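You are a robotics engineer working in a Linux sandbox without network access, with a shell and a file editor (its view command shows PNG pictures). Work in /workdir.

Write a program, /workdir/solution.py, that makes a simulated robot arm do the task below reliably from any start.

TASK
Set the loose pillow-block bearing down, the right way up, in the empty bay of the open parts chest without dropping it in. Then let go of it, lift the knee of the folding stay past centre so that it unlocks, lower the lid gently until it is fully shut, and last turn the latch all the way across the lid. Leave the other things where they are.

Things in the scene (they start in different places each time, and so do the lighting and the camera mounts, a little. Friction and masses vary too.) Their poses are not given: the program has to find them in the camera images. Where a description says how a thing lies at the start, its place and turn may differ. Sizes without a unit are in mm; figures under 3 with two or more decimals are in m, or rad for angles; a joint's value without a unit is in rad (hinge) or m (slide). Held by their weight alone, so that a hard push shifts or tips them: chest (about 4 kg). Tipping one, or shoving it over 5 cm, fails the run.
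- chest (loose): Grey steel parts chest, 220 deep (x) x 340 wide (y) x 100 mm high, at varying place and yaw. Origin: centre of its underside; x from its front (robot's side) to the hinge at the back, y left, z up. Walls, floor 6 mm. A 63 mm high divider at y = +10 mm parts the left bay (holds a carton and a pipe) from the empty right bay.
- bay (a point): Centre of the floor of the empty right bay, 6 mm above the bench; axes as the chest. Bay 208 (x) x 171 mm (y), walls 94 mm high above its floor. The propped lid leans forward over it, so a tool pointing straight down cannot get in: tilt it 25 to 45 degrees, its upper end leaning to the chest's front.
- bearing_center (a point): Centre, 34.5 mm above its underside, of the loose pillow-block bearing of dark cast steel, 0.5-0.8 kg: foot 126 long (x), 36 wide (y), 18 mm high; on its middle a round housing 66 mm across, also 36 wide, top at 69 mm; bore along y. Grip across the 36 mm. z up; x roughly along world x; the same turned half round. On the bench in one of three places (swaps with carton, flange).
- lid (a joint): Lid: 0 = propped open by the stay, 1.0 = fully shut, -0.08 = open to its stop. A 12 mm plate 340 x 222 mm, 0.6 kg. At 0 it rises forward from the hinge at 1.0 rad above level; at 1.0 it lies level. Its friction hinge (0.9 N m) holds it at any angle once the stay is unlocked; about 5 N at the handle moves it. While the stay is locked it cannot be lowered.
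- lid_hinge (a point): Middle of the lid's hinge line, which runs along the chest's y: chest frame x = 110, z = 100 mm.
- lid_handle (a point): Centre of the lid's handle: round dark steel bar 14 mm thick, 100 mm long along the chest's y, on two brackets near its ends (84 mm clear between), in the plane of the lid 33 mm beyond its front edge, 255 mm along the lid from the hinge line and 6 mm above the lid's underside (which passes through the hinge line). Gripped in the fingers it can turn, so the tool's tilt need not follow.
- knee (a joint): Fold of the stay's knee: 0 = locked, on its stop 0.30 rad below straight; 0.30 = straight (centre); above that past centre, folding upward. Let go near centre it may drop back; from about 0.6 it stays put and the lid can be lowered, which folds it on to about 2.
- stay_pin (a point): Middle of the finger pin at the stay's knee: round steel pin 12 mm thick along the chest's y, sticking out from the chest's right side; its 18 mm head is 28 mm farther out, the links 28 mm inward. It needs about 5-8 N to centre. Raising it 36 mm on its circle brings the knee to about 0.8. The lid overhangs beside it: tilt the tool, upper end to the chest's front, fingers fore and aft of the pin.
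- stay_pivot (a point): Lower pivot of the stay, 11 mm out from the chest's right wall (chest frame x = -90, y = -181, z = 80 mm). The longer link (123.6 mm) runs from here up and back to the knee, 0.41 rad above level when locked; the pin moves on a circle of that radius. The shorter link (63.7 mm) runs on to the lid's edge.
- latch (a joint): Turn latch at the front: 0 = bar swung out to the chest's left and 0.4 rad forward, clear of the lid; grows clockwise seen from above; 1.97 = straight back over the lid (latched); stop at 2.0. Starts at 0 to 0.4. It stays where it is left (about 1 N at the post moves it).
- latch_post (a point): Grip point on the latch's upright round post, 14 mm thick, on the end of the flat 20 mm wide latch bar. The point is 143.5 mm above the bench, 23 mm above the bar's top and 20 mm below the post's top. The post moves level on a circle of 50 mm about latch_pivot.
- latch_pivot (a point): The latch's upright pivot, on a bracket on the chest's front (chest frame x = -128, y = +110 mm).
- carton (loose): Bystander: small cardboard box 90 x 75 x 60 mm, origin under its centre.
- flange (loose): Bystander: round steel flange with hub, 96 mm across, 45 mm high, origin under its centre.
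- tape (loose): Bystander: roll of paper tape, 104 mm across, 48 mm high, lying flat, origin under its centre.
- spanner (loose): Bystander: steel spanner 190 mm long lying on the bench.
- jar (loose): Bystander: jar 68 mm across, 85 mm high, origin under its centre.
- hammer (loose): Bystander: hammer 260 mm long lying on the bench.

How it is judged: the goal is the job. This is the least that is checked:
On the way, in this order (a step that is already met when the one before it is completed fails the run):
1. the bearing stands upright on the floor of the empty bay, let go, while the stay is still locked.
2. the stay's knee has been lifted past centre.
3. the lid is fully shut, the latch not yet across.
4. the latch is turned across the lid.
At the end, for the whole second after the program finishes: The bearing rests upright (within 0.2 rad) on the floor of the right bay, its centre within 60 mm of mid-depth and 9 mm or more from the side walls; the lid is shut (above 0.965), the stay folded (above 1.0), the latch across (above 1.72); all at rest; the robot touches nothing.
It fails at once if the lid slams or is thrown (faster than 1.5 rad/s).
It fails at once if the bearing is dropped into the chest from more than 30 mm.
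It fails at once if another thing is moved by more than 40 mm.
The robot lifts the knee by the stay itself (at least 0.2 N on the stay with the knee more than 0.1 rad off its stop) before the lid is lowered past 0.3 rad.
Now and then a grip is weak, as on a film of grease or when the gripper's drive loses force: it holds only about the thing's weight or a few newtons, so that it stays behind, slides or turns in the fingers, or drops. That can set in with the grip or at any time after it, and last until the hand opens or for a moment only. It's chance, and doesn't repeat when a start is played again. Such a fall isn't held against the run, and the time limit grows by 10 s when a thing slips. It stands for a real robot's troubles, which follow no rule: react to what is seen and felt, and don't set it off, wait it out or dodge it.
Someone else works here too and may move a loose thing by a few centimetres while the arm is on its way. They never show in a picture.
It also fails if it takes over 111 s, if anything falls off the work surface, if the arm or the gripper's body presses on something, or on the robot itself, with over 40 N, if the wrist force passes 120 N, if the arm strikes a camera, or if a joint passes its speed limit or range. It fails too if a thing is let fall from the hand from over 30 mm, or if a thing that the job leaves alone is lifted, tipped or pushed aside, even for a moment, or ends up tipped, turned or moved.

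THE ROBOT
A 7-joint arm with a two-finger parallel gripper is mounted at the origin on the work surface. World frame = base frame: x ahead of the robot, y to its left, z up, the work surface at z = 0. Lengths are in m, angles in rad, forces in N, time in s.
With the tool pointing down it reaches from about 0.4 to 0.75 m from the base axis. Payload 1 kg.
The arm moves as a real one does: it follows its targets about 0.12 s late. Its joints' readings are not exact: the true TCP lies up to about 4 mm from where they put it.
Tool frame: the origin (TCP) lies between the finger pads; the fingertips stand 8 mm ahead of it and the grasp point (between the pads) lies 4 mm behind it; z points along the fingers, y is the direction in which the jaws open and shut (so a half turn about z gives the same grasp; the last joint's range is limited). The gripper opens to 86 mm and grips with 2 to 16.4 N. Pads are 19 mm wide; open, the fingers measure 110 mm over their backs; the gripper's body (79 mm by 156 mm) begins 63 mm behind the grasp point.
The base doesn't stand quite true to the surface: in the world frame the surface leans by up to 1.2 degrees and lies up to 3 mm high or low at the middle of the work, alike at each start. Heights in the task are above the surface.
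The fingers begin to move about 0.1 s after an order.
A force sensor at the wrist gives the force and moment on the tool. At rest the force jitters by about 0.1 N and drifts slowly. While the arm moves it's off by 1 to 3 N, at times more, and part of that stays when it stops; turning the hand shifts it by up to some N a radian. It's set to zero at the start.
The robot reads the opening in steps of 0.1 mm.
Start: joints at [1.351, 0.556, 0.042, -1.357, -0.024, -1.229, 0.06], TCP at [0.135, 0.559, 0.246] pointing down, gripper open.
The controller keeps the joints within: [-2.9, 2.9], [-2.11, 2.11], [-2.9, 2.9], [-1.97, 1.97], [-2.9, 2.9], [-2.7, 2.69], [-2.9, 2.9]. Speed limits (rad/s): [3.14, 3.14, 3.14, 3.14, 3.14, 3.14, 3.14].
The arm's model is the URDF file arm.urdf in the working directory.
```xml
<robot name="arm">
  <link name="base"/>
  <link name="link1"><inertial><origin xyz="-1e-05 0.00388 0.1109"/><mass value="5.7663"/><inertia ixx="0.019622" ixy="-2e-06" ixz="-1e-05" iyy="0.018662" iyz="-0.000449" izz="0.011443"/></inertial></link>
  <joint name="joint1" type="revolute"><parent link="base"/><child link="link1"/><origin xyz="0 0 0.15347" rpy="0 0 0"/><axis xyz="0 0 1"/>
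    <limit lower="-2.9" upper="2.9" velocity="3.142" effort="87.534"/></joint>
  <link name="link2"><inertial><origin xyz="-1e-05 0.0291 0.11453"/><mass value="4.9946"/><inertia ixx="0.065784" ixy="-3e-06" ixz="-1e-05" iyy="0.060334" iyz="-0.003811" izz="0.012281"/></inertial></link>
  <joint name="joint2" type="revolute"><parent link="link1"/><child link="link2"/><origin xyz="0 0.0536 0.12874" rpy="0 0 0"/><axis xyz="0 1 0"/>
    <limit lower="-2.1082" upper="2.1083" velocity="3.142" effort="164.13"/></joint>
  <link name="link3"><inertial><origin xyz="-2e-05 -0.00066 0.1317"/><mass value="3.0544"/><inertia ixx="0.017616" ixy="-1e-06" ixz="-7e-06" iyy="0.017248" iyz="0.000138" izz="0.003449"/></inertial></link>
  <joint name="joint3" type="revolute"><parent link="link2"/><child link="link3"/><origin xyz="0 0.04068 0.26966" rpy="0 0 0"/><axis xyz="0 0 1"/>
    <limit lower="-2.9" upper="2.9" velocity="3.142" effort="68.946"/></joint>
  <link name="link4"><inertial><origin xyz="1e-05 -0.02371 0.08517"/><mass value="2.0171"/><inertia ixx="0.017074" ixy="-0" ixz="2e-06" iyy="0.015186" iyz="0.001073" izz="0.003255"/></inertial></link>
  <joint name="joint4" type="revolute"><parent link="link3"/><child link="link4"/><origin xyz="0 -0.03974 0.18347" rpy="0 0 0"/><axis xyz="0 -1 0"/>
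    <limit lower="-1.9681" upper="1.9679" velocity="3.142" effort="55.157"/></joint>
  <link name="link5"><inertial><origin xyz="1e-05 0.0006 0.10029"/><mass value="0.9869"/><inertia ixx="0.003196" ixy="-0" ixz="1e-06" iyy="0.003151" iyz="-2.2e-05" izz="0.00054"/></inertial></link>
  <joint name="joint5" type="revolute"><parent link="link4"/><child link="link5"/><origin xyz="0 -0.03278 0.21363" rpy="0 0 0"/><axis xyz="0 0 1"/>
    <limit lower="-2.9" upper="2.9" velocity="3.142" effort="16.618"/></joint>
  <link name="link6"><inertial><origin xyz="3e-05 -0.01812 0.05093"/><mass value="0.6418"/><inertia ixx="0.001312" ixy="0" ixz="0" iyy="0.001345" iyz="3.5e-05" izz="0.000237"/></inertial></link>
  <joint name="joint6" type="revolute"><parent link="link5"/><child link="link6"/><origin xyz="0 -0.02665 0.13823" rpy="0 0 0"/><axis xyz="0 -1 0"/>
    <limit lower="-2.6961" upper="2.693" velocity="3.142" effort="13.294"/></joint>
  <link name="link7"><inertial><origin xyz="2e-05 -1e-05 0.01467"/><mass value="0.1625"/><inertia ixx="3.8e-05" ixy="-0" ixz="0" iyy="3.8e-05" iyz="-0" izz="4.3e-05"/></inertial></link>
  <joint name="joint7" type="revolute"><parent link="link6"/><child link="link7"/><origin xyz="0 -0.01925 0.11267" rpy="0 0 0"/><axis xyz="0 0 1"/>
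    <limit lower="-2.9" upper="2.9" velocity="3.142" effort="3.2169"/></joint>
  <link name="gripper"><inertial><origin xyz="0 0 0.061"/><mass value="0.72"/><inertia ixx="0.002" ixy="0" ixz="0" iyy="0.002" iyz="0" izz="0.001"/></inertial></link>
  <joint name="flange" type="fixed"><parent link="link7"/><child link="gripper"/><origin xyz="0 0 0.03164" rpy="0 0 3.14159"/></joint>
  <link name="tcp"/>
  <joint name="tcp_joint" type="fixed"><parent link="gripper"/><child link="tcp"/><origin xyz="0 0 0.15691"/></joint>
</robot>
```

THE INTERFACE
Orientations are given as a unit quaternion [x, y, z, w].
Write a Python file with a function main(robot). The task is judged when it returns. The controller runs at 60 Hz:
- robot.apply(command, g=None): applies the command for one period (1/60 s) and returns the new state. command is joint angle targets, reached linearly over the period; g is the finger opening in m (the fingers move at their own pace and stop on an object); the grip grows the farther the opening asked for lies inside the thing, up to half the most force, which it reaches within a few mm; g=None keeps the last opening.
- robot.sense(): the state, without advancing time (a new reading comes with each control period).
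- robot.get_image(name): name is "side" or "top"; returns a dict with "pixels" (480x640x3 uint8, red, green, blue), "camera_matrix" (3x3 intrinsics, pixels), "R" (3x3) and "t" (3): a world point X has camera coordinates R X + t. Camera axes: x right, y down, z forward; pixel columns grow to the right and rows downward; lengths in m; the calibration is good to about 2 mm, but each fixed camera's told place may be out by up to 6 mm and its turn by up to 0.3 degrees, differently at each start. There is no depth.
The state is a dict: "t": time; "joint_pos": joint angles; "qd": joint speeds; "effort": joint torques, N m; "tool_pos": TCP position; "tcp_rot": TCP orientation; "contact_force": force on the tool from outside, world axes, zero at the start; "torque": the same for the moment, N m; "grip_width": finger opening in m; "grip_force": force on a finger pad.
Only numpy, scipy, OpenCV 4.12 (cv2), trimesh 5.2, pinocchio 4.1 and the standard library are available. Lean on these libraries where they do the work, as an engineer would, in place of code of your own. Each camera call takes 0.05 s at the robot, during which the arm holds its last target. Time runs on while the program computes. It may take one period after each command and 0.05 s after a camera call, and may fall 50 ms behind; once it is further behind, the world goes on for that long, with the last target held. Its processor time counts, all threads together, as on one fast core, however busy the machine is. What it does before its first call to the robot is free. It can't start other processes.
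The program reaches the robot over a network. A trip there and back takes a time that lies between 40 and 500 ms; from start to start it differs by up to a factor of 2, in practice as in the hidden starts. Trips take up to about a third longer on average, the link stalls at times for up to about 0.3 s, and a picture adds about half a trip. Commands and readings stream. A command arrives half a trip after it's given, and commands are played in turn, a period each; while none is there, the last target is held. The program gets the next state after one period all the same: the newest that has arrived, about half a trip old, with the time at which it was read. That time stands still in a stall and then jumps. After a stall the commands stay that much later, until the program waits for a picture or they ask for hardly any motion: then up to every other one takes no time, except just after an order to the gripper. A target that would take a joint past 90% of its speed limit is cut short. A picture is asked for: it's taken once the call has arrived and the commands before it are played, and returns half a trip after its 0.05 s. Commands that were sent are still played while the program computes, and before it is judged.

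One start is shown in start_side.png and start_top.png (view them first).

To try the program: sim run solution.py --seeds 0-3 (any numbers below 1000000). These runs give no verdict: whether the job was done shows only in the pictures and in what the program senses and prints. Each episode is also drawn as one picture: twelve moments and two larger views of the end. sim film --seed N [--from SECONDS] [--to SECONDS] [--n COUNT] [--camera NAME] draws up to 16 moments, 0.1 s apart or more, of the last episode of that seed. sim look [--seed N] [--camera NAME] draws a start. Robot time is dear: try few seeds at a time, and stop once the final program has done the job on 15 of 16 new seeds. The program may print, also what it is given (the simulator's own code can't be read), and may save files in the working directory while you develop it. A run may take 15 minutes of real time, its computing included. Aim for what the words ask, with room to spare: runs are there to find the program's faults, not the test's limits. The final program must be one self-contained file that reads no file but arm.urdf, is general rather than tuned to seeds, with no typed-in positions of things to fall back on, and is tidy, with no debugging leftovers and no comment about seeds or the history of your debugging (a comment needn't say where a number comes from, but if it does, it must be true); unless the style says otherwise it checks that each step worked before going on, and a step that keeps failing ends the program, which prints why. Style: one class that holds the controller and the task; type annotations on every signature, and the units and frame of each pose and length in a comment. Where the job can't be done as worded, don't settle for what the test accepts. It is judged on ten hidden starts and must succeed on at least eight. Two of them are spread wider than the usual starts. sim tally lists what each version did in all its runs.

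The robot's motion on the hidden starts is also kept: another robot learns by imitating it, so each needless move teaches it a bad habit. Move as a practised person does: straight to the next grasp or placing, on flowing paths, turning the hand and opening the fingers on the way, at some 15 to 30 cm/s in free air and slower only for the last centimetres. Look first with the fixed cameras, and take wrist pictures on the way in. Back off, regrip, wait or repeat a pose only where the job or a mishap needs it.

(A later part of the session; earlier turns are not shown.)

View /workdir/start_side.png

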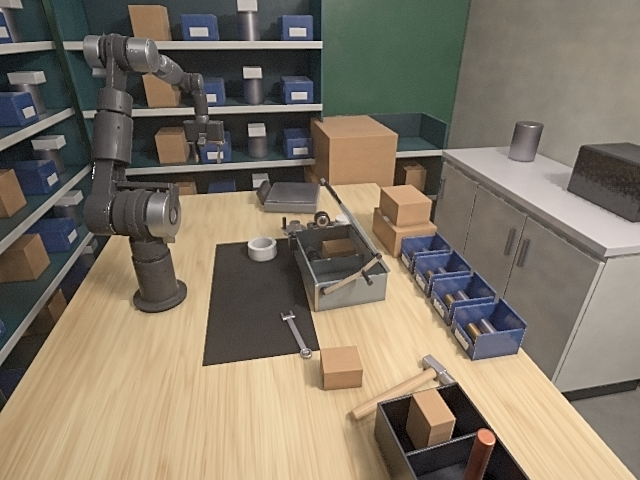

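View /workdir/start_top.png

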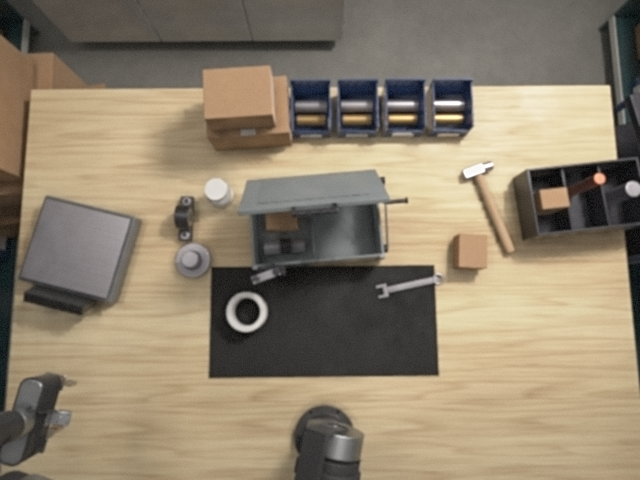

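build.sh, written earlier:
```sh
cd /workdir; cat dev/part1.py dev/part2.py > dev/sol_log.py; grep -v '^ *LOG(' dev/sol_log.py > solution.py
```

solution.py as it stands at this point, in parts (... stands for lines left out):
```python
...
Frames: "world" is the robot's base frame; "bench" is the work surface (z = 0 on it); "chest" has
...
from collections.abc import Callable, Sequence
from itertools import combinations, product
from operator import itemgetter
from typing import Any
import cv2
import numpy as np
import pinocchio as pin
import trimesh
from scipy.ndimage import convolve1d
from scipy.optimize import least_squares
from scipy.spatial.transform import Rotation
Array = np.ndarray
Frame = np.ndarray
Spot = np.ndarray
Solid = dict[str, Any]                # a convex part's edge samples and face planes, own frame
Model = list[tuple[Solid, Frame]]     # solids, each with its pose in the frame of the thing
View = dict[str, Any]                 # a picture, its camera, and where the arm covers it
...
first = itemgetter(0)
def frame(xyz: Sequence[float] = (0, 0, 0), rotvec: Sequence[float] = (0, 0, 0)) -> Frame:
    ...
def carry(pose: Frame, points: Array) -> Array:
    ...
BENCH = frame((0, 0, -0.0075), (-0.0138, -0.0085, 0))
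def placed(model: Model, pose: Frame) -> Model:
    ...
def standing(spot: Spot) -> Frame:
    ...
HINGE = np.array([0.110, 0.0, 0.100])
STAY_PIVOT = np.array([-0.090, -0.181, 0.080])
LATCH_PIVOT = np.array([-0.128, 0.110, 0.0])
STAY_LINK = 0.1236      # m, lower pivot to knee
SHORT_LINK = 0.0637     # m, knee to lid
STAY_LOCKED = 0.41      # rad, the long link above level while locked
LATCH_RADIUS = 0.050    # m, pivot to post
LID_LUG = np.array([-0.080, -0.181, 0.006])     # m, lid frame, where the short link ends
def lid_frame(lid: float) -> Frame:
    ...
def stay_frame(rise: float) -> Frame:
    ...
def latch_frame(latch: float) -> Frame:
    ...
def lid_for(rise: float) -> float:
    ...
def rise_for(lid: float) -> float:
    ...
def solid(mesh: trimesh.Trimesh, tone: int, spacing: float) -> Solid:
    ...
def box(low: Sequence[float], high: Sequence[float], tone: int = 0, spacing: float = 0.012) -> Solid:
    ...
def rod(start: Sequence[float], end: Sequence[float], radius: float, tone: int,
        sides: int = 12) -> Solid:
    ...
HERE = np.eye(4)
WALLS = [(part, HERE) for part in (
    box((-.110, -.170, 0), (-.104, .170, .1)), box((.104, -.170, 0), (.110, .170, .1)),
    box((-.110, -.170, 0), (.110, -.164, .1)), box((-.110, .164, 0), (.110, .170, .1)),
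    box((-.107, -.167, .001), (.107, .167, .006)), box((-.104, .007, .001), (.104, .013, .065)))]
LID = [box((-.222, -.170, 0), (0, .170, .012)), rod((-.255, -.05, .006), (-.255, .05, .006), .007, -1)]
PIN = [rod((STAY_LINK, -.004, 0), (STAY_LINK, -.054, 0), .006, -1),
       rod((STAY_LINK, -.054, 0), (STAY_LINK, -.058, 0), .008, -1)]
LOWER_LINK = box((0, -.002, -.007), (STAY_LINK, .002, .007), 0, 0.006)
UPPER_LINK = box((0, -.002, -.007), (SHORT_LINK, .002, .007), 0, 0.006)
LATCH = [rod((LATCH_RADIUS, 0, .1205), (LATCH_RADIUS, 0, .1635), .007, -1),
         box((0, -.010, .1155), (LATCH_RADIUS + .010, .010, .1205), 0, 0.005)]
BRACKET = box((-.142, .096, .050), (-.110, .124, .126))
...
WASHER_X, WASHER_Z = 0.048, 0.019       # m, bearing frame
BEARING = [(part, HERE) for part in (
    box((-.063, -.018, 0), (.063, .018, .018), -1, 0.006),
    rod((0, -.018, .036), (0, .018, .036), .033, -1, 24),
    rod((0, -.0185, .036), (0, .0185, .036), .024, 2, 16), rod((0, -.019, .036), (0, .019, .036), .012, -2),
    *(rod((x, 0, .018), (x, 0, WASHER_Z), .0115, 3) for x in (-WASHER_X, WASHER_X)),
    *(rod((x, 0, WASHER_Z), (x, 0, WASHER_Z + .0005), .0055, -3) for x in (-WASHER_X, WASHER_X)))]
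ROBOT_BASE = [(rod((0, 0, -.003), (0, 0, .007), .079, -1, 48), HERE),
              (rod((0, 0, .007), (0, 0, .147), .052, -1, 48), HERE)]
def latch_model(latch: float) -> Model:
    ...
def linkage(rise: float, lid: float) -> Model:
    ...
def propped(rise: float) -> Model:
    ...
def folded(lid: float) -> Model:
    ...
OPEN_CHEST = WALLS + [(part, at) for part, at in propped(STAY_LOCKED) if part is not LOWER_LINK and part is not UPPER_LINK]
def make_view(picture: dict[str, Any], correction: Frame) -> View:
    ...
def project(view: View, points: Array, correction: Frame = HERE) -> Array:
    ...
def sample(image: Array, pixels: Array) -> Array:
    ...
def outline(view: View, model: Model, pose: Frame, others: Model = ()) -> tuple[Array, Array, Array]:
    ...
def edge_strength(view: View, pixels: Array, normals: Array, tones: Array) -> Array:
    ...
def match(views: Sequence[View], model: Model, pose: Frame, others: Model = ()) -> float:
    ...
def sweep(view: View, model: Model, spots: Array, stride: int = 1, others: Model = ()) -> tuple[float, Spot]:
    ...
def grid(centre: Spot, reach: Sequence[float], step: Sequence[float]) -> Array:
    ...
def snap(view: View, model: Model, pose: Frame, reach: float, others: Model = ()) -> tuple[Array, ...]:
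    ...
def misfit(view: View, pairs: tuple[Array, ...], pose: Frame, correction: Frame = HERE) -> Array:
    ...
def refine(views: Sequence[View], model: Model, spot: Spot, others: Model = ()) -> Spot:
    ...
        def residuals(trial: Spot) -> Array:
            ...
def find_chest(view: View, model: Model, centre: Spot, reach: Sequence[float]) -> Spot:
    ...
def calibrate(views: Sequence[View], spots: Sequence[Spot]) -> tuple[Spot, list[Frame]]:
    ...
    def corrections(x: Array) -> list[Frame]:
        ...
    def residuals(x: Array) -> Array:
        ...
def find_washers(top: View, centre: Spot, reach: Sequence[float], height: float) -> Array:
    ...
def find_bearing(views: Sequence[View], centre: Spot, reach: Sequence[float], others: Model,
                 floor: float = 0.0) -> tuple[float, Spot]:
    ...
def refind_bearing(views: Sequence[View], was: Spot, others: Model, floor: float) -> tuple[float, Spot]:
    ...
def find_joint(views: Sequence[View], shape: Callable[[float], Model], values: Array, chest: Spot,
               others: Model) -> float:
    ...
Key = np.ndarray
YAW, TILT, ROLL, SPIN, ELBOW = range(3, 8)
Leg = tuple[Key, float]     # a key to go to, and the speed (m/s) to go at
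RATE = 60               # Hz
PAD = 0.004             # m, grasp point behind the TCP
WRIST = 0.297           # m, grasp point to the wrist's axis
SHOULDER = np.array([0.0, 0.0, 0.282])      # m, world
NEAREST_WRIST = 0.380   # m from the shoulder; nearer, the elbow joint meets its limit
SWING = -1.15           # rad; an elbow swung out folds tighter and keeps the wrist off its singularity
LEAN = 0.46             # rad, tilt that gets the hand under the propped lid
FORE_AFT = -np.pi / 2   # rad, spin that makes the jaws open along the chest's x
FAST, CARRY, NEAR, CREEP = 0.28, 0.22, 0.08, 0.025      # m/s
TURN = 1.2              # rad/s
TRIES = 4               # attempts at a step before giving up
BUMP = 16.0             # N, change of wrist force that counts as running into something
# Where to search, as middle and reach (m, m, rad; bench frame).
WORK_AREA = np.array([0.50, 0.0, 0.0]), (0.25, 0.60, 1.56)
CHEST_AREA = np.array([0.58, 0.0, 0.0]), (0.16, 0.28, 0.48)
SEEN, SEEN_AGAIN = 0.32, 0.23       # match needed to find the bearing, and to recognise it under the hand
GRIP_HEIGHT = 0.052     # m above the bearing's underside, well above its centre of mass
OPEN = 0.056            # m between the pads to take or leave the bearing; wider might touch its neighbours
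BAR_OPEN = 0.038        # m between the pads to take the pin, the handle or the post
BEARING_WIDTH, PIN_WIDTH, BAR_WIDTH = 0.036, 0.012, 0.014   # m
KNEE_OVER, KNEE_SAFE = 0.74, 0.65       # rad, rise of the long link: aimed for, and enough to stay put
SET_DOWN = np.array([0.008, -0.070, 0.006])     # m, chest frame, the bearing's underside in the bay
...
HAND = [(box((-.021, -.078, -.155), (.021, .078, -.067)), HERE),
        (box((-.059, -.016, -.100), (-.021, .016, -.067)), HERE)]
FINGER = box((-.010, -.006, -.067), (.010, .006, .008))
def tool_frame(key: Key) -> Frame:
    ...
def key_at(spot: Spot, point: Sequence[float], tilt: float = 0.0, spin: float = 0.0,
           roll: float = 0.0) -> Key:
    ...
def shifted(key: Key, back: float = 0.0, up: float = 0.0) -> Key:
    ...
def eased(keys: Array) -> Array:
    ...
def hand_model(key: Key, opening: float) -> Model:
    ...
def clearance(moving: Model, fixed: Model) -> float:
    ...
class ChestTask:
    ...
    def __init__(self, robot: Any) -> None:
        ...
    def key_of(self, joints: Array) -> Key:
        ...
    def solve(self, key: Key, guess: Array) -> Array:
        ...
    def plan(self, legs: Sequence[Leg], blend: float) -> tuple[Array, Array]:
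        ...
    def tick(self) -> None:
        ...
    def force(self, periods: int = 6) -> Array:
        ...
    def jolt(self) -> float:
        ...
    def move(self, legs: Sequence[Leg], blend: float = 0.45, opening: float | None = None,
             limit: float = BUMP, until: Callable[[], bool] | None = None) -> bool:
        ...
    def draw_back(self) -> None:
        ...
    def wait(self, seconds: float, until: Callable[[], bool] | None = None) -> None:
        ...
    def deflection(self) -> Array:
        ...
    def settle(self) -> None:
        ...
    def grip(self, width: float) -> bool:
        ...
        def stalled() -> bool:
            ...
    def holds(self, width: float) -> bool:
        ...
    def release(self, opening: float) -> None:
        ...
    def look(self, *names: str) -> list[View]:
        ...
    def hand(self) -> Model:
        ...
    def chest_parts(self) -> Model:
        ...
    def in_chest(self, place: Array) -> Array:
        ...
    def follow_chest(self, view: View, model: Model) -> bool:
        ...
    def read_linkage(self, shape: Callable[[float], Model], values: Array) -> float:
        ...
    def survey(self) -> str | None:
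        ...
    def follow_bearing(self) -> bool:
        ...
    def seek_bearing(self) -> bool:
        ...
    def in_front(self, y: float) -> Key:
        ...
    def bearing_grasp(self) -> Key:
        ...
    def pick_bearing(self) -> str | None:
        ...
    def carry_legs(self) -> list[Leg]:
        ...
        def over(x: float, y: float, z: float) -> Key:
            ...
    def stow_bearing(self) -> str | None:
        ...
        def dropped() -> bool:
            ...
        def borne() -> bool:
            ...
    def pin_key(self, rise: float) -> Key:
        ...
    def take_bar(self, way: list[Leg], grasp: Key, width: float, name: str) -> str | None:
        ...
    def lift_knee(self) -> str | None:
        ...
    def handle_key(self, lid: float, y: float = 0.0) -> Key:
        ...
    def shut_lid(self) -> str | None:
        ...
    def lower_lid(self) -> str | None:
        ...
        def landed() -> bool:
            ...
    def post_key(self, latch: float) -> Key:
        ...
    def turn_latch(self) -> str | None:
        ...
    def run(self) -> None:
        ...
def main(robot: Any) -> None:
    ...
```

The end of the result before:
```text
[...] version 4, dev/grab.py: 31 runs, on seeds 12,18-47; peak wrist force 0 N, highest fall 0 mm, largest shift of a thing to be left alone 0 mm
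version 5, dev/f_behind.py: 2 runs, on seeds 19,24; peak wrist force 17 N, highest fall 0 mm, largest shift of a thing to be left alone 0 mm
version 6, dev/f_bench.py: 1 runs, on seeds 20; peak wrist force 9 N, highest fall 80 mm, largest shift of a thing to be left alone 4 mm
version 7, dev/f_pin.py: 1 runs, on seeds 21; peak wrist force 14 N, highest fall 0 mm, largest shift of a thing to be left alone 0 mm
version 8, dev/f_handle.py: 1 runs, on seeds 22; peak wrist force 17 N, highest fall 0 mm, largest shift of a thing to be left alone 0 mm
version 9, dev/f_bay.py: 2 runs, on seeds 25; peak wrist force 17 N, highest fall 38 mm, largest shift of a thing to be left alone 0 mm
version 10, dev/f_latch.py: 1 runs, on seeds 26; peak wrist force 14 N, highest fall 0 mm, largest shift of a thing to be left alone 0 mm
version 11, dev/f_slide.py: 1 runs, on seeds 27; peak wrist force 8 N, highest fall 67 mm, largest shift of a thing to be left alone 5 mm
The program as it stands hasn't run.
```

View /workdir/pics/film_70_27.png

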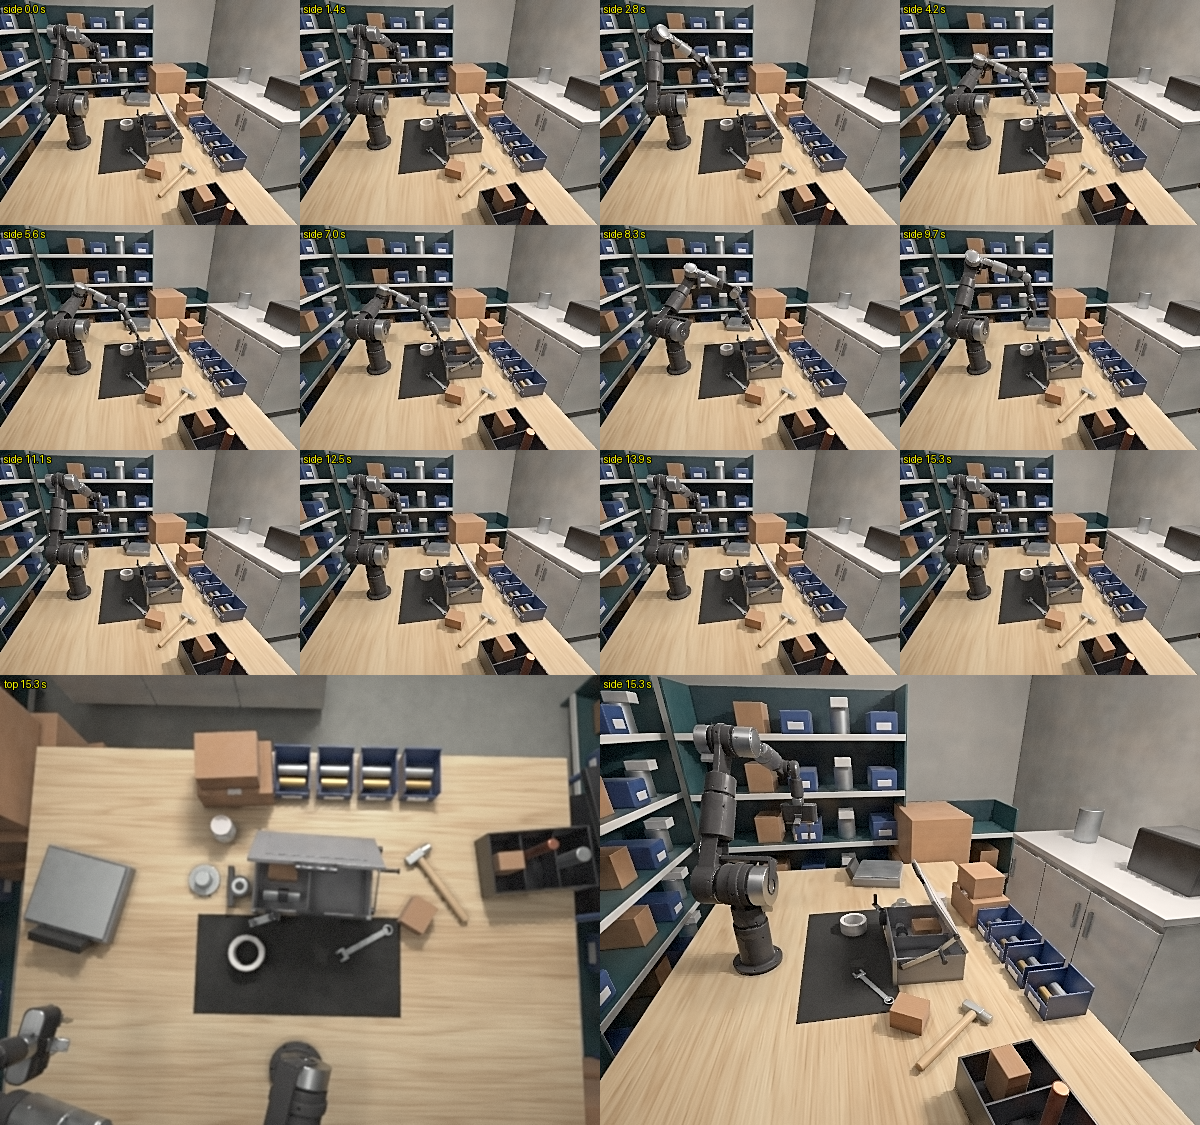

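```bash
cd /workdir; sed -i 's/^BUMP = 16.0 /BUMP = 12.0 /' dev/part2.py; sh dev/build.sh; cat -n solution.py | sed -n 1,420p | cut -c5-
```

```bash
cd /workdir; cat -n solution.py | sed -n '421,$p' | cut -c5-; awk 'length>115{print FILENAME":"NR": "length}' solution.py
```

```text
 1	"""Put the bearing in the parts chest, unlock the stay, shut the lid and latch it.
 2	
 3	Units: m, rad, N and s throughout; image positions are in pixels.
 4	Frames: "world" is the robot's base frame; "bench" is the work surface (z = 0 on it); "chest" has
 5	its origin under the chest's centre, x towards the hinge, y left, z up; "tool" is the TCP frame.
 6	A Frame is a 4x4 transform. A Spot is (x, y, yaw) of a thing standing in the bench frame.
 7	"""
 8	from collections.abc import Callable, Sequence
 9	from itertools import combinations, product
10	from operator import itemgetter
11	from typing import Any
12	
13	import cv2
14	import numpy as np
15	import pinocchio as pin
16	import trimesh
17	from scipy.ndimage import convolve1d
18	from scipy.optimize import least_squares
19	from scipy.spatial.transform import Rotation
20	
21	Array = np.ndarray
22	Frame = np.ndarray
23	Spot = np.ndarray
24	Solid = dict[str, Any]                # a convex part's edge samples and face planes, own frame
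25	Model = list[tuple[Solid, Frame]]     # solids, each with its pose in the frame of the thing
26	View = dict[str, Any]                 # a picture, its camera, and where the arm covers it
27	
28	cv2.setNumThreads(1)
29	first = itemgetter(0)
30	
31	
32	def frame(xyz: Sequence[float] = (0, 0, 0), rotvec: Sequence[float] = (0, 0, 0)) -> Frame:
33	    """Transform from a translation (m) and a rotation vector (rad)."""
34	    return pin.SE3(pin.exp3(np.array(rotvec, float)), np.array(xyz, float)).homogeneous
35	
36	
37	def carry(pose: Frame, points: Array) -> Array:
38	    """Points (m) given in the frame `pose`, expressed in its parent frame."""
39	    return np.asarray(points) @ pose[:3, :3].T + pose[:3, 3]
40	
41	
42	# The bench in the world frame, measured from the heights at which things are seen to stand on it.
43	BENCH = frame((0, 0, -0.0075), (-0.0138, -0.0085, 0))
44	
45	
46	def placed(model: Model, pose: Frame) -> Model:
47	    """A model moved into the parent frame of `pose`."""
48	    return [(part, pose @ at) for part, at in model]
49	
50	
51	def standing(spot: Spot) -> Frame:
52	    """World pose of a thing that stands on the bench at `spot`."""
53	    return BENCH @ frame((spot[0], spot[1], 0), (0, 0, spot[2]))
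54	
55	
56	# ---------------------------------------------------------------- shapes of the things
57	
58	# Chest frame, m.
59	HINGE = np.array([0.110, 0.0, 0.100])
60	STAY_PIVOT = np.array([-0.090, -0.181, 0.080])
61	LATCH_PIVOT = np.array([-0.128, 0.110, 0.0])
62	STAY_LINK = 0.1236      # m, lower pivot to knee
63	SHORT_LINK = 0.0637     # m, knee to lid
64	STAY_LOCKED = 0.41      # rad, the long link above level while locked
65	LATCH_RADIUS = 0.050    # m, pivot to post
66	LID_LUG = np.array([-0.080, -0.181, 0.006])     # m, lid frame, where the short link ends
67	
68	
69	def lid_frame(lid: float) -> Frame:
70	    """The lid in the chest frame (origin on the hinge, -x along the lid); lid = 1 rad is shut."""
71	    return frame(HINGE, (0, 1 - lid, 0))
72	
73	
74	def stay_frame(rise: float) -> Frame:
75	    """The long link in the chest frame (x from pivot to knee), `rise` rad above level."""
76	    return frame(STAY_PIVOT, (0, -rise, 0))
77	
78	
79	def latch_frame(latch: float) -> Frame:
80	    """The latch in the chest frame (x from pivot to post) at joint value `latch` rad."""
81	    return frame(LATCH_PIVOT, (0, 0, 1.97 - latch))
82	
83	
84	def lid_for(rise: float) -> float:
85	    """The lid's joint value (rad) when the stay's long link stands `rise` rad above level."""
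86	    dx, _, dz = carry(stay_frame(rise), (STAY_LINK, 0, 0)) - HINGE
87	    span, lug = np.hypot(dx, dz), np.hypot(LID_LUG[0], LID_LUG[2])
88	    angle = np.arctan2(dz, -dx) + np.arccos((lug ** 2 + span ** 2 - SHORT_LINK ** 2) / (2 * lug * span))
89	    return float(1 - angle + np.arctan2(LID_LUG[2], -LID_LUG[0]))
90	
91	
92	def rise_for(lid: float) -> float:
93	    """The long link's rise (rad above level) with the knee past centre and the lid at `lid` rad."""
94	    dx, _, dz = carry(lid_frame(lid), LID_LUG) - STAY_PIVOT
95	    span = np.hypot(dx, dz)
96	    cosine = (STAY_LINK ** 2 + span ** 2 - SHORT_LINK ** 2) / (2 * STAY_LINK * span)
97	    return float(np.arctan2(dz, dx) + np.arccos(min(cosine, 1.0)))
98	
99	
00	def solid(mesh: trimesh.Trimesh, tone: int, spacing: float) -> Solid:
01	    """Sample a convex mesh's edges every `spacing` m.
02	
03	    Tone: negative for a dark part, positive for a bright one, 0 for either; its size is a weight.
04	    """
05	    real = mesh.face_adjacency_angles > 0.01
06	    ends = mesh.vertices[mesh.face_adjacency_edges[real]]
07	    span = ends[:, 1] - ends[:, 0]
08	    length = np.linalg.norm(span, axis=1)
09	    count = np.maximum(np.round(length / spacing), 1).astype(int)
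10	    edge = np.repeat(np.arange(len(ends)), count)
11	    share = np.concatenate([(np.arange(n) + 0.5) / n for n in count])
12	    offsets = -(mesh.face_normals * mesh.triangles_center).sum(1)
13	    return {"points": ends[edge, 0] + share[:, None] * span[edge],
14	            "tangents": (span / length[:, None])[edge],
15	            "normals": mesh.face_normals[mesh.face_adjacency[real]][edge],
16	            "planes": np.unique(np.c_[mesh.face_normals, offsets].round(6), axis=0),
17	            "centre": mesh.bounds.mean(0), "tone": tone}
18	
19	
20	def box(low: Sequence[float], high: Sequence[float], tone: int = 0, spacing: float = 0.012) -> Solid:
21	    """Box between two corners (m)."""
22	    return solid(trimesh.creation.box(bounds=[low, high]), tone, spacing)
23	
24	
25	def rod(start: Sequence[float], end: Sequence[float], radius: float, tone: int,
26	        sides: int = 12) -> Solid:
27	    """Cylinder between two points (m)."""
28	    return solid(trimesh.creation.cylinder(radius, segment=[start, end], sections=sides), tone, 0.005)
29	
30	
31	HERE = np.eye(4)
32	WALLS = [(part, HERE) for part in (
33	    box((-.110, -.170, 0), (-.104, .170, .1)), box((.104, -.170, 0), (.110, .170, .1)),
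34	    box((-.110, -.170, 0), (.110, -.164, .1)), box((-.110, .164, 0), (.110, .170, .1)),
35	    box((-.107, -.167, .001), (.107, .167, .006)), box((-.104, .007, .001), (.104, .013, .065)))]
36	LID = [box((-.222, -.170, 0), (0, .170, .012)), rod((-.255, -.05, .006), (-.255, .05, .006), .007, -1)]
37	PIN = [rod((STAY_LINK, -.004, 0), (STAY_LINK, -.054, 0), .006, -1),
38	       rod((STAY_LINK, -.054, 0), (STAY_LINK, -.058, 0), .008, -1)]
39	LOWER_LINK = box((0, -.002, -.007), (STAY_LINK, .002, .007), 0, 0.006)
40	UPPER_LINK = box((0, -.002, -.007), (SHORT_LINK, .002, .007), 0, 0.006)
41	LATCH = [rod((LATCH_RADIUS, 0, .1205), (LATCH_RADIUS, 0, .1635), .007, -1),
42	         box((0, -.010, .1155), (LATCH_RADIUS + .010, .010, .1205), 0, 0.005)]
43	BRACKET = box((-.142, .096, .050), (-.110, .124, .126))
44	# The bearing's washers, ring and holes count most: unlike its outline they also show on a dark mat.
45	WASHER_X, WASHER_Z = 0.048, 0.019       # m, bearing frame
46	BEARING = [(part, HERE) for part in (
47	    box((-.063, -.018, 0), (.063, .018, .018), -1, 0.006),
48	    rod((0, -.018, .036), (0, .018, .036), .033, -1, 24),
49	    rod((0, -.0185, .036), (0, .0185, .036), .024, 2, 16), rod((0, -.019, .036), (0, .019, .036), .012, -2),
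50	    *(rod((x, 0, .018), (x, 0, WASHER_Z), .0115, 3) for x in (-WASHER_X, WASHER_X)),
51	    *(rod((x, 0, WASHER_Z), (x, 0, WASHER_Z + .0005), .0055, -3) for x in (-WASHER_X, WASHER_X)))]
52	ROBOT_BASE = [(rod((0, 0, -.003), (0, 0, .007), .079, -1, 48), HERE),
53	              (rod((0, 0, .007), (0, 0, .147), .052, -1, 48), HERE)]
54	
55	
56	def latch_model(latch: float) -> Model:
57	    """The latch's bar and post in the chest frame at joint value `latch` rad."""
58	    return [(part, latch_frame(latch)) for part in LATCH]
59	
60	
61	def linkage(rise: float, lid: float) -> Model:
62	    """The stay and the lid in the chest frame, at a rise of the long link and a lid value (rad)."""
63	    knee = carry(stay_frame(rise), (STAY_LINK, 0, 0))
64	    dx, _, dz = carry(lid_frame(lid), LID_LUG) - knee
65	    return ([(part, stay_frame(rise)) for part in (*PIN, LOWER_LINK)] + [(part, lid_frame(lid)) for part in LID]
66	            + [(UPPER_LINK, frame(knee, (0, -np.arctan2(dz, dx), 0)))])
67	
68	
69	def propped(rise: float) -> Model:
70	    """The linkage with the lid still up and the long link `rise` rad above level."""
71	    return linkage(rise, lid_for(rise))
72	
73	
74	def folded(lid: float) -> Model:
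75	    """The linkage with the knee past centre and the lid at joint value `lid` rad."""
76	    return linkage(rise_for(lid), lid)
77	
78	
79	# For finding the chest. The thin links are left out: their edges are too close together to tell apart.
80	OPEN_CHEST = WALLS + [(part, at) for part, at in propped(STAY_LOCKED) if part is not LOWER_LINK and part is not UPPER_LINK]
81	
82	
83	# ---------------------------------------------------------------- fitting shapes to pictures
84	
85	def make_view(picture: dict[str, Any], correction: Frame) -> View:
86	    """Colour gradients of a picture, and its camera with `correction` (camera frame) applied."""
87	    lab = cv2.cvtColor(picture["pixels"], cv2.COLOR_RGB2Lab).astype(np.float32)
88	    lab = cv2.GaussianBlur(lab * np.float32([0.4, 1.5, 1.5]), (0, 0), 0.6)
89	    gx, gy = cv2.Sobel(lab, -1, 1, 0, scale=1 / 8), cv2.Sobel(lab, -1, 0, 1, scale=1 / 8)
90	    return {"K": picture["camera_matrix"], "lightness": lab[..., 0], "gx": gx, "gy": gy,
91	            "E": correction @ pin.SE3(picture["R"], picture["t"]).homogeneous,
92	            "arm": np.zeros(lab.shape[:2], np.uint8)}
93	
94	
95	def project(view: View, points: Array, correction: Frame = HERE) -> Array:
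96	    """Pixels of world points (m)."""
97	    rays = carry(correction @ view["E"], points) @ view["K"].T
98	    return rays[..., :2] / rays[..., 2:]
99	
00	
01	def sample(image: Array, pixels: Array) -> Array:
02	    """Values of an image at a (rows, columns, 2) array of pixel positions."""
03	    return cv2.remap(image, pixels.astype(np.float32), None, cv2.INTER_LINEAR)
04	
05	
06	def outline(view: View, model: Model, pose: Frame, others: Model = ()) -> tuple[Array, Array, Array]:
07	    """Edges of a model at world `pose` that the camera sees past itself and `others` (world).
08	
09	    Gives points (m, the model's frame), image normals pointing out of the solids, and tones.
10	    """
11	    eye = np.linalg.inv(view["E"] @ pose)[:3, 3]
12	    rows = []
13	    for part, at in model:
14	        sight = carry(np.linalg.inv(at), eye) - part["points"]
15	        facing = np.einsum("nij,nj->ni", part["normals"], sight) > 0
16	        end_on = np.abs((part["tangents"] * sight).sum(1)) > 0.95 * np.linalg.norm(sight, axis=1)
17	        seen = (facing[:, 0] != facing[:, 1] if part["tone"] else facing.any(1)) & ~end_on
18	        points = part["points"][seen]
19	        outward = part["normals"][seen].sum(1)
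20	        rows.append(np.c_[carry(at, points), carry(at, points + 1e-3 * part["tangents"][seen]),
21	                          carry(at, points + 1e-3 * outward), np.full(len(points), part["tone"])])
22	    rows = np.vstack(rows)
23	    for part, at in [*model, *((part, np.linalg.inv(pose) @ at) for part, at in others)]:
24	        planes = part["planes"] @ np.linalg.inv(at)
25	        depth = planes[:, :3] @ rows[:, :3].T + planes[:, 3:] + 2e-4
26	        slope = planes[:, :3] @ (eye - rows[:, :3]).T + 1e-12
27	        crossing = -depth / slope
28	        enters = np.where(slope < 0, crossing, 0).max(0).clip(0)
29	        rows = rows[enters >= np.where(slope > 0, crossing, 1).min(0)]
30	    pixels, ahead, outside = (project(view, carry(pose, rows[:, i:i + 3])) for i in (0, 3, 6))
31	    normals = (ahead - pixels)[:, ::-1] * (-1, 1)
32	    normals /= np.linalg.norm(normals, axis=1, keepdims=True) + 1e-12
33	    normals *= np.where(((outside - pixels) * normals).sum(1) < 0, -1, 1)[:, None]
34	    column, row = np.round(pixels).clip(0, (639, 479)).astype(int).T
35	    free = view["arm"][row, column] == 0
36	    return rows[free, :3], normals[free], rows[free, 9]
37	
38	
39	def edge_strength(view: View, pixels: Array, normals: Array, tones: Array) -> Array:
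40	    """How well (-1..1) each of n edges is borne out at each of its m trial pixels (n, m, 2)."""
41	    if not len(pixels):
42	        return np.zeros(pixels.shape[:2])
43	    gx, gy = sample(view["gx"], pixels), sample(view["gy"], pixels)
44	    nx, ny = normals.astype(np.float32).T[..., None, None]
45	    across, along = gx * nx + gy * ny, gy * nx - gx * ny
46	    either = np.sqrt(np.einsum("nmc,nmc->nm", across, across))
47	    slope = np.where(tones[:, None] == 0, either, -np.sign(tones)[:, None].astype(np.float32) * across[..., 0])
48	    size = (np.abs(slope) - 0.7 * np.abs(along[..., 0])).clip(0)
49	    size -= np.minimum(size, 2.5) * ((slope < 0) & (tones[:, None] == -1))     # a dark part may outshine the mat
50	    return np.sign(slope) * size / (size + 3.0)
51	
52	
53	def match(views: Sequence[View], model: Model, pose: Frame, others: Model = ()) -> float:
54	    """Mean edge strength of a model at world `pose`, marked down when little of it is in sight."""
55	    total, weight = 0.0, 15.0
56	    for view in views:
57	        points, normals, tones = outline(view, model, pose, others)
58	        trials = project(view, carry(pose, points))[:, None] + normals[:, None] * np.c_[[-0.5, 0, 0.5]]
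59	        total += np.abs(tones).clip(1) @ edge_strength(view, trials, normals, tones).max(1)
60	        weight += np.abs(tones).clip(1).sum()
61	    return float(total / weight)
62	
63	
64	def sweep(view: View, model: Model, spots: Array, stride: int = 1, others: Model = ()) -> tuple[float, Spot]:
65	    """The best score, and its spot, of a model tried at spots (n, 3) that differ little in yaw."""
66	    points, normals, tones = (a[::stride] for a in outline(view, model, standing(spots.mean(0)), others))
67	    camera = (view["K"] @ (view["E"] @ BENCH)[:3]).astype(np.float32)
68	    (px, py, pz), (x, y, yaw) = points.astype(np.float32).T[..., None], spots.astype(np.float32).T
69	    x, y = x + px * np.cos(yaw) - py * np.sin(yaw), y + px * np.sin(yaw) + py * np.cos(yaw)
70	    u, v, w = (row[0] * x + row[1] * y + (row[2] * pz + row[3]) for row in camera)
71	    weights = np.abs(tones).clip(1)
72	    scores = weights @ edge_strength(view, np.dstack([u / w, v / w]), normals, tones) / (weights.sum() + 15)
73	    return float(scores.max()), spots[scores.argmax()]
74	
75	
76	def grid(centre: Spot, reach: Sequence[float], step: Sequence[float]) -> Array:
77	    """Spots (n, 3) within `reach` of `centre`, `step` apart (each as m, m, rad)."""
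78	    axes = [c + s * np.arange(-round(r / s), round(r / s) + 1) for c, r, s in zip(centre, reach, step)]
79	    return np.stack(np.meshgrid(*axes), -1).reshape(-1, 3)
80	
81	
82	def snap(view: View, model: Model, pose: Frame, reach: float, others: Model = ()) -> tuple[Array, ...]:
83	    """Pair model edges with picture edges within `reach` px: points, pixels, normals, weights."""
84	    points, normals, tones = outline(view, model, pose, others)
85	    offsets = np.arange(-reach, reach + 0.1, 0.25)
86	    trials = project(view, carry(pose, points))[:, None] + offsets[:, None] * normals[:, None]
87	    strength = edge_strength(view, trials, normals, tones)
88	    inner = strength[:, 1:-1]
89	    peaks = inner.clip(0) * (inner >= strength[:, :-2]) * (inner > strength[:, 2:])
90	    best = (peaks * np.exp(-0.5 * (offsets[1:-1] / reach) ** 2)).argmax(1)
91	    every = np.arange(len(points))
92	    return points, trials[every, best + 1], normals, peaks[every, best] * np.sqrt(np.abs(tones).clip(1))
93	
94	
95	def misfit(view: View, pairs: tuple[Array, ...], pose: Frame, correction: Frame = HERE) -> Array:
96	    """Weighted distances (px) between paired edges, with the model at world `pose`."""
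97	    points, pixels, normals, weights = pairs
98	    return ((project(view, carry(pose, points), correction) - pixels) * normals).sum(1) * weights
99	
00	
01	def refine(views: Sequence[View], model: Model, spot: Spot, others: Model = ()) -> Spot:
02	    """Improve a spot that is already right to about two pixels."""
03	    start = spot
04	    for reach in (3.0, 2.0, 1.5):
05	        pairs = [snap(view, model, standing(spot), reach, others) for view in views]
06	
07	        def residuals(trial: Spot) -> Array:
08	            pose = standing(trial)
09	            return np.concatenate([*(misfit(v, p, pose) for v, p in zip(views, pairs)),
10	                                   (trial - start) / (0.02, 0.02, 0.3)])
11	
12	        spot = least_squares(residuals, spot, loss="soft_l1", f_scale=0.3, max_nfev=5).x
13	    return spot
14	
15	
16	def find_chest(view: View, model: Model, centre: Spot, reach: Sequence[float]) -> Spot:
17	    """Search one view for the chest within `reach` (m, m, rad) of `centre`, coarse to fine."""
18	    soft = view | {key: cv2.GaussianBlur(view[key], (0, 0), 1.5) for key in ("gx", "gy")}
19	    spots = grid(centre, reach, (0.012, 0.012, 0.08))
20	    _, spot = max((sweep(soft, model, spots[spots[:, 2] == yaw], 4) for yaw in np.unique(spots[:, 2])), key=first)
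21	    _, spot = sweep(view, model, grid(spot, (0.018, 0.018, 0.06), (0.003, 0.003, 0.02)), 2)
22	    return refine([view], model, spot)
23	
24	
25	def calibrate(views: Sequence[View], spots: Sequence[Spot]) -> tuple[Spot, list[Frame]]:
26	    """Correct the cameras' told poses so that they agree on the chest and on the robot's base.
27	
28	    `spots` holds the chest as each view alone sees it. Gives its spot and the corrections.
29	    """
30	    model = OPEN_CHEST
31	    spread = np.tile([0.003] * 3 + [0.002] * 3, len(views))   # m and rad, camera frame
32	    pairs = [(snap(view, model, standing(spot), 1.5), snap(view, ROBOT_BASE, HERE, 4.0))
33	             for view, spot in zip(views, spots)]
34	
35	    def corrections(x: Array) -> list[Frame]:
36	        return [frame(c[:3], c[3:]) for c in x[3:].reshape(-1, 6)]
37	
38	    def residuals(x: Array) -> Array:
39	        rows, pose = [x[3:] / spread], standing(x[:3])
40	        for view, (chest, base), fix in zip(views, pairs, corrections(x)):
41	            rows += [misfit(view, chest, pose, fix), misfit(view, base, HERE, fix)]
42	        return np.concatenate(rows)
43	
44	    x = np.r_[np.mean(spots, 0), 0 * spread]
45	    for _ in range(2):
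46	        x = least_squares(residuals, x, loss="soft_l1", f_scale=0.7, x_scale=0.003, max_nfev=6).x
47	        fixed = [view | {"E": fix @ view["E"]} for view, fix in zip(views, corrections(x))]
48	        pairs = [(snap(view, model, standing(x[:3]), 1.5), snap(view, ROBOT_BASE, HERE, 2.0))
49	                 for view in fixed]
50	    return x[:3], corrections(x)
51	
52	
53	def find_washers(top: View, centre: Spot, reach: Sequence[float], height: float) -> Array:
54	    """Places (n, 2; m, bench), likeliest first, of even, bright rings `height` m above the bench."""
55	    step = 0.002        # m per cell of the picture redrawn square to the bench
56	    rows = 2 * round(reach[1] / step) + 1
57	    cells = grid(centre, (*reach[:2], 0), (step, step, 1)).reshape(rows, -1, 3) * (1, 1, 0) + (0, 0, height)
58	    flat = sample(top["lightness"], project(top, carry(BENCH, cells)))
59	    radii = step * np.hypot(*np.mgrid[-8:9, -8:9])
60	    circles = [np.float32(np.abs(radii - radius) < 0.0011) for radius in (0.008, 0.014)]
61	    ring, beyond = (cv2.filter2D(flat, -1, circle / circle.sum()) for circle in circles)
62	    uneven = cv2.morphologyEx(flat, cv2.MORPH_GRADIENT, np.uint8(np.abs(radii - 0.008) < 0.0007))
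63	    alike = (ring - flat).clip(0) * (ring - beyond).clip(0) / (uneven + 5) ** 2
64	    peaks = (alike == cv2.dilate(alike, np.ones((7, 7)))) & (alike > 0)
65	    peaks[:8] = peaks[-8:] = peaks[:, :8] = peaks[:, -8:] = False
66	    return cells[peaks][np.argsort(-alike[peaks]), :2]
67	
68	
69	def find_bearing(views: Sequence[View], centre: Spot, reach: Sequence[float], others: Model,
70	                 floor: float = 0.0) -> tuple[float, Spot]:
71	    """Search within `reach` (m, m, rad) of `centre` for the bearing, upright `floor` m above the bench.
72	
73	    Washers in the first view, the top one, propose spots; all views judge them. Gives match and spot.
74	    """
75	    model = placed(BEARING, frame((0, 0, floor)))
76	    washers = find_washers(views[0], centre, np.add(reach, WASHER_X), floor + WASHER_Z)[:8]
77	    if not len(washers):
78	        return 0.0, centre
79	    spots = []      # each with a bonus to its match
80	    for one, other in combinations(washers, 2):
81	        if abs(np.linalg.norm(one - other) - 2 * WASHER_X) < 0.007:
82	            dx, dy = one - other
83	            spots.append((0.08, np.r_[(one + other) / 2, np.arctan(dy / (dx + 1e-9))]))
84	    turns = np.array_split(grid(centre, (0, 0, reach[2]), (1, 1, 0.04))[:, 2], max(round(reach[2] / 0.25), 1))
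85	    for washer, end in product(washers[:3], (-WASHER_X, WASHER_X)):      # the other washer may be hidden
86	        tried = [sweep(views[0], model, np.c_[washer + end * np.c_[np.cos(yaws), np.sin(yaws)], yaws]) for yaws in turns]
87	        spots.append((0.0, max(tried, key=first)[1]))
88	    bonus, spot = max(spots, key=lambda s: s[0] + match(views, model, standing(s[1]), others))
89	    spot = refine(views, model, spot, others)
90	    return bonus + match(views, model, standing(spot), others), spot
91	
92	
93	def refind_bearing(views: Sequence[View], was: Spot, others: Model, floor: float) -> tuple[float, Spot]:
94	    """Search the few centimetres round where the bearing was, partly hidden as it may be."""
95	    model, spots = placed(BEARING, frame((0, 0, floor))), [was]
96	    for view, turn in product(views, (0.0, -0.15, 0.15)):
97	        spots.append(sweep(view, model, grid(was + (0, 0, turn), (0.051, 0.051, 0), (0.003, 0.003, 1)), 1, others)[1])
98	    spot = max(spots, key=lambda s: match(views, model, standing(s), others) - 0.1 * abs(s[2] - was[2]))
99	    spot = refine(views, model, spot, others)
00	    return match(views, model, standing(spot), others), spot
01	
02	
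03	def find_joint(views: Sequence[View], shape: Callable[[float], Model], values: Array, chest: Spot,
04	               others: Model) -> float:
05	    """The value (rad) at which the moving parts that `shape` gives match the views best."""
06	    pose = standing(chest)
07	    return float(max(values, key=lambda value: match(views, shape(value), pose, others)))
08	
09	
10	# ---------------------------------------------------------------- the hand and its poses
11	
12	# A Key is one pose of the arm: the grasp point (x, y, z; m, bench frame), the hand's heading (yaw),
13	# its lean towards the rear of that heading (tilt) and to its right (roll), its turn about its own
14	# axis (spin), and joint 3, which swings the elbow out sideways (all rad).
15	Key = np.ndarray
16	YAW, TILT, ROLL, SPIN, ELBOW = range(3, 8)
17	Leg = tuple[Key, float]     # a key to go to, and the speed (m/s) to go at
18	
19	RATE = 60               # Hz
20	PAD = 0.004             # m, grasp point behind the TCP
```

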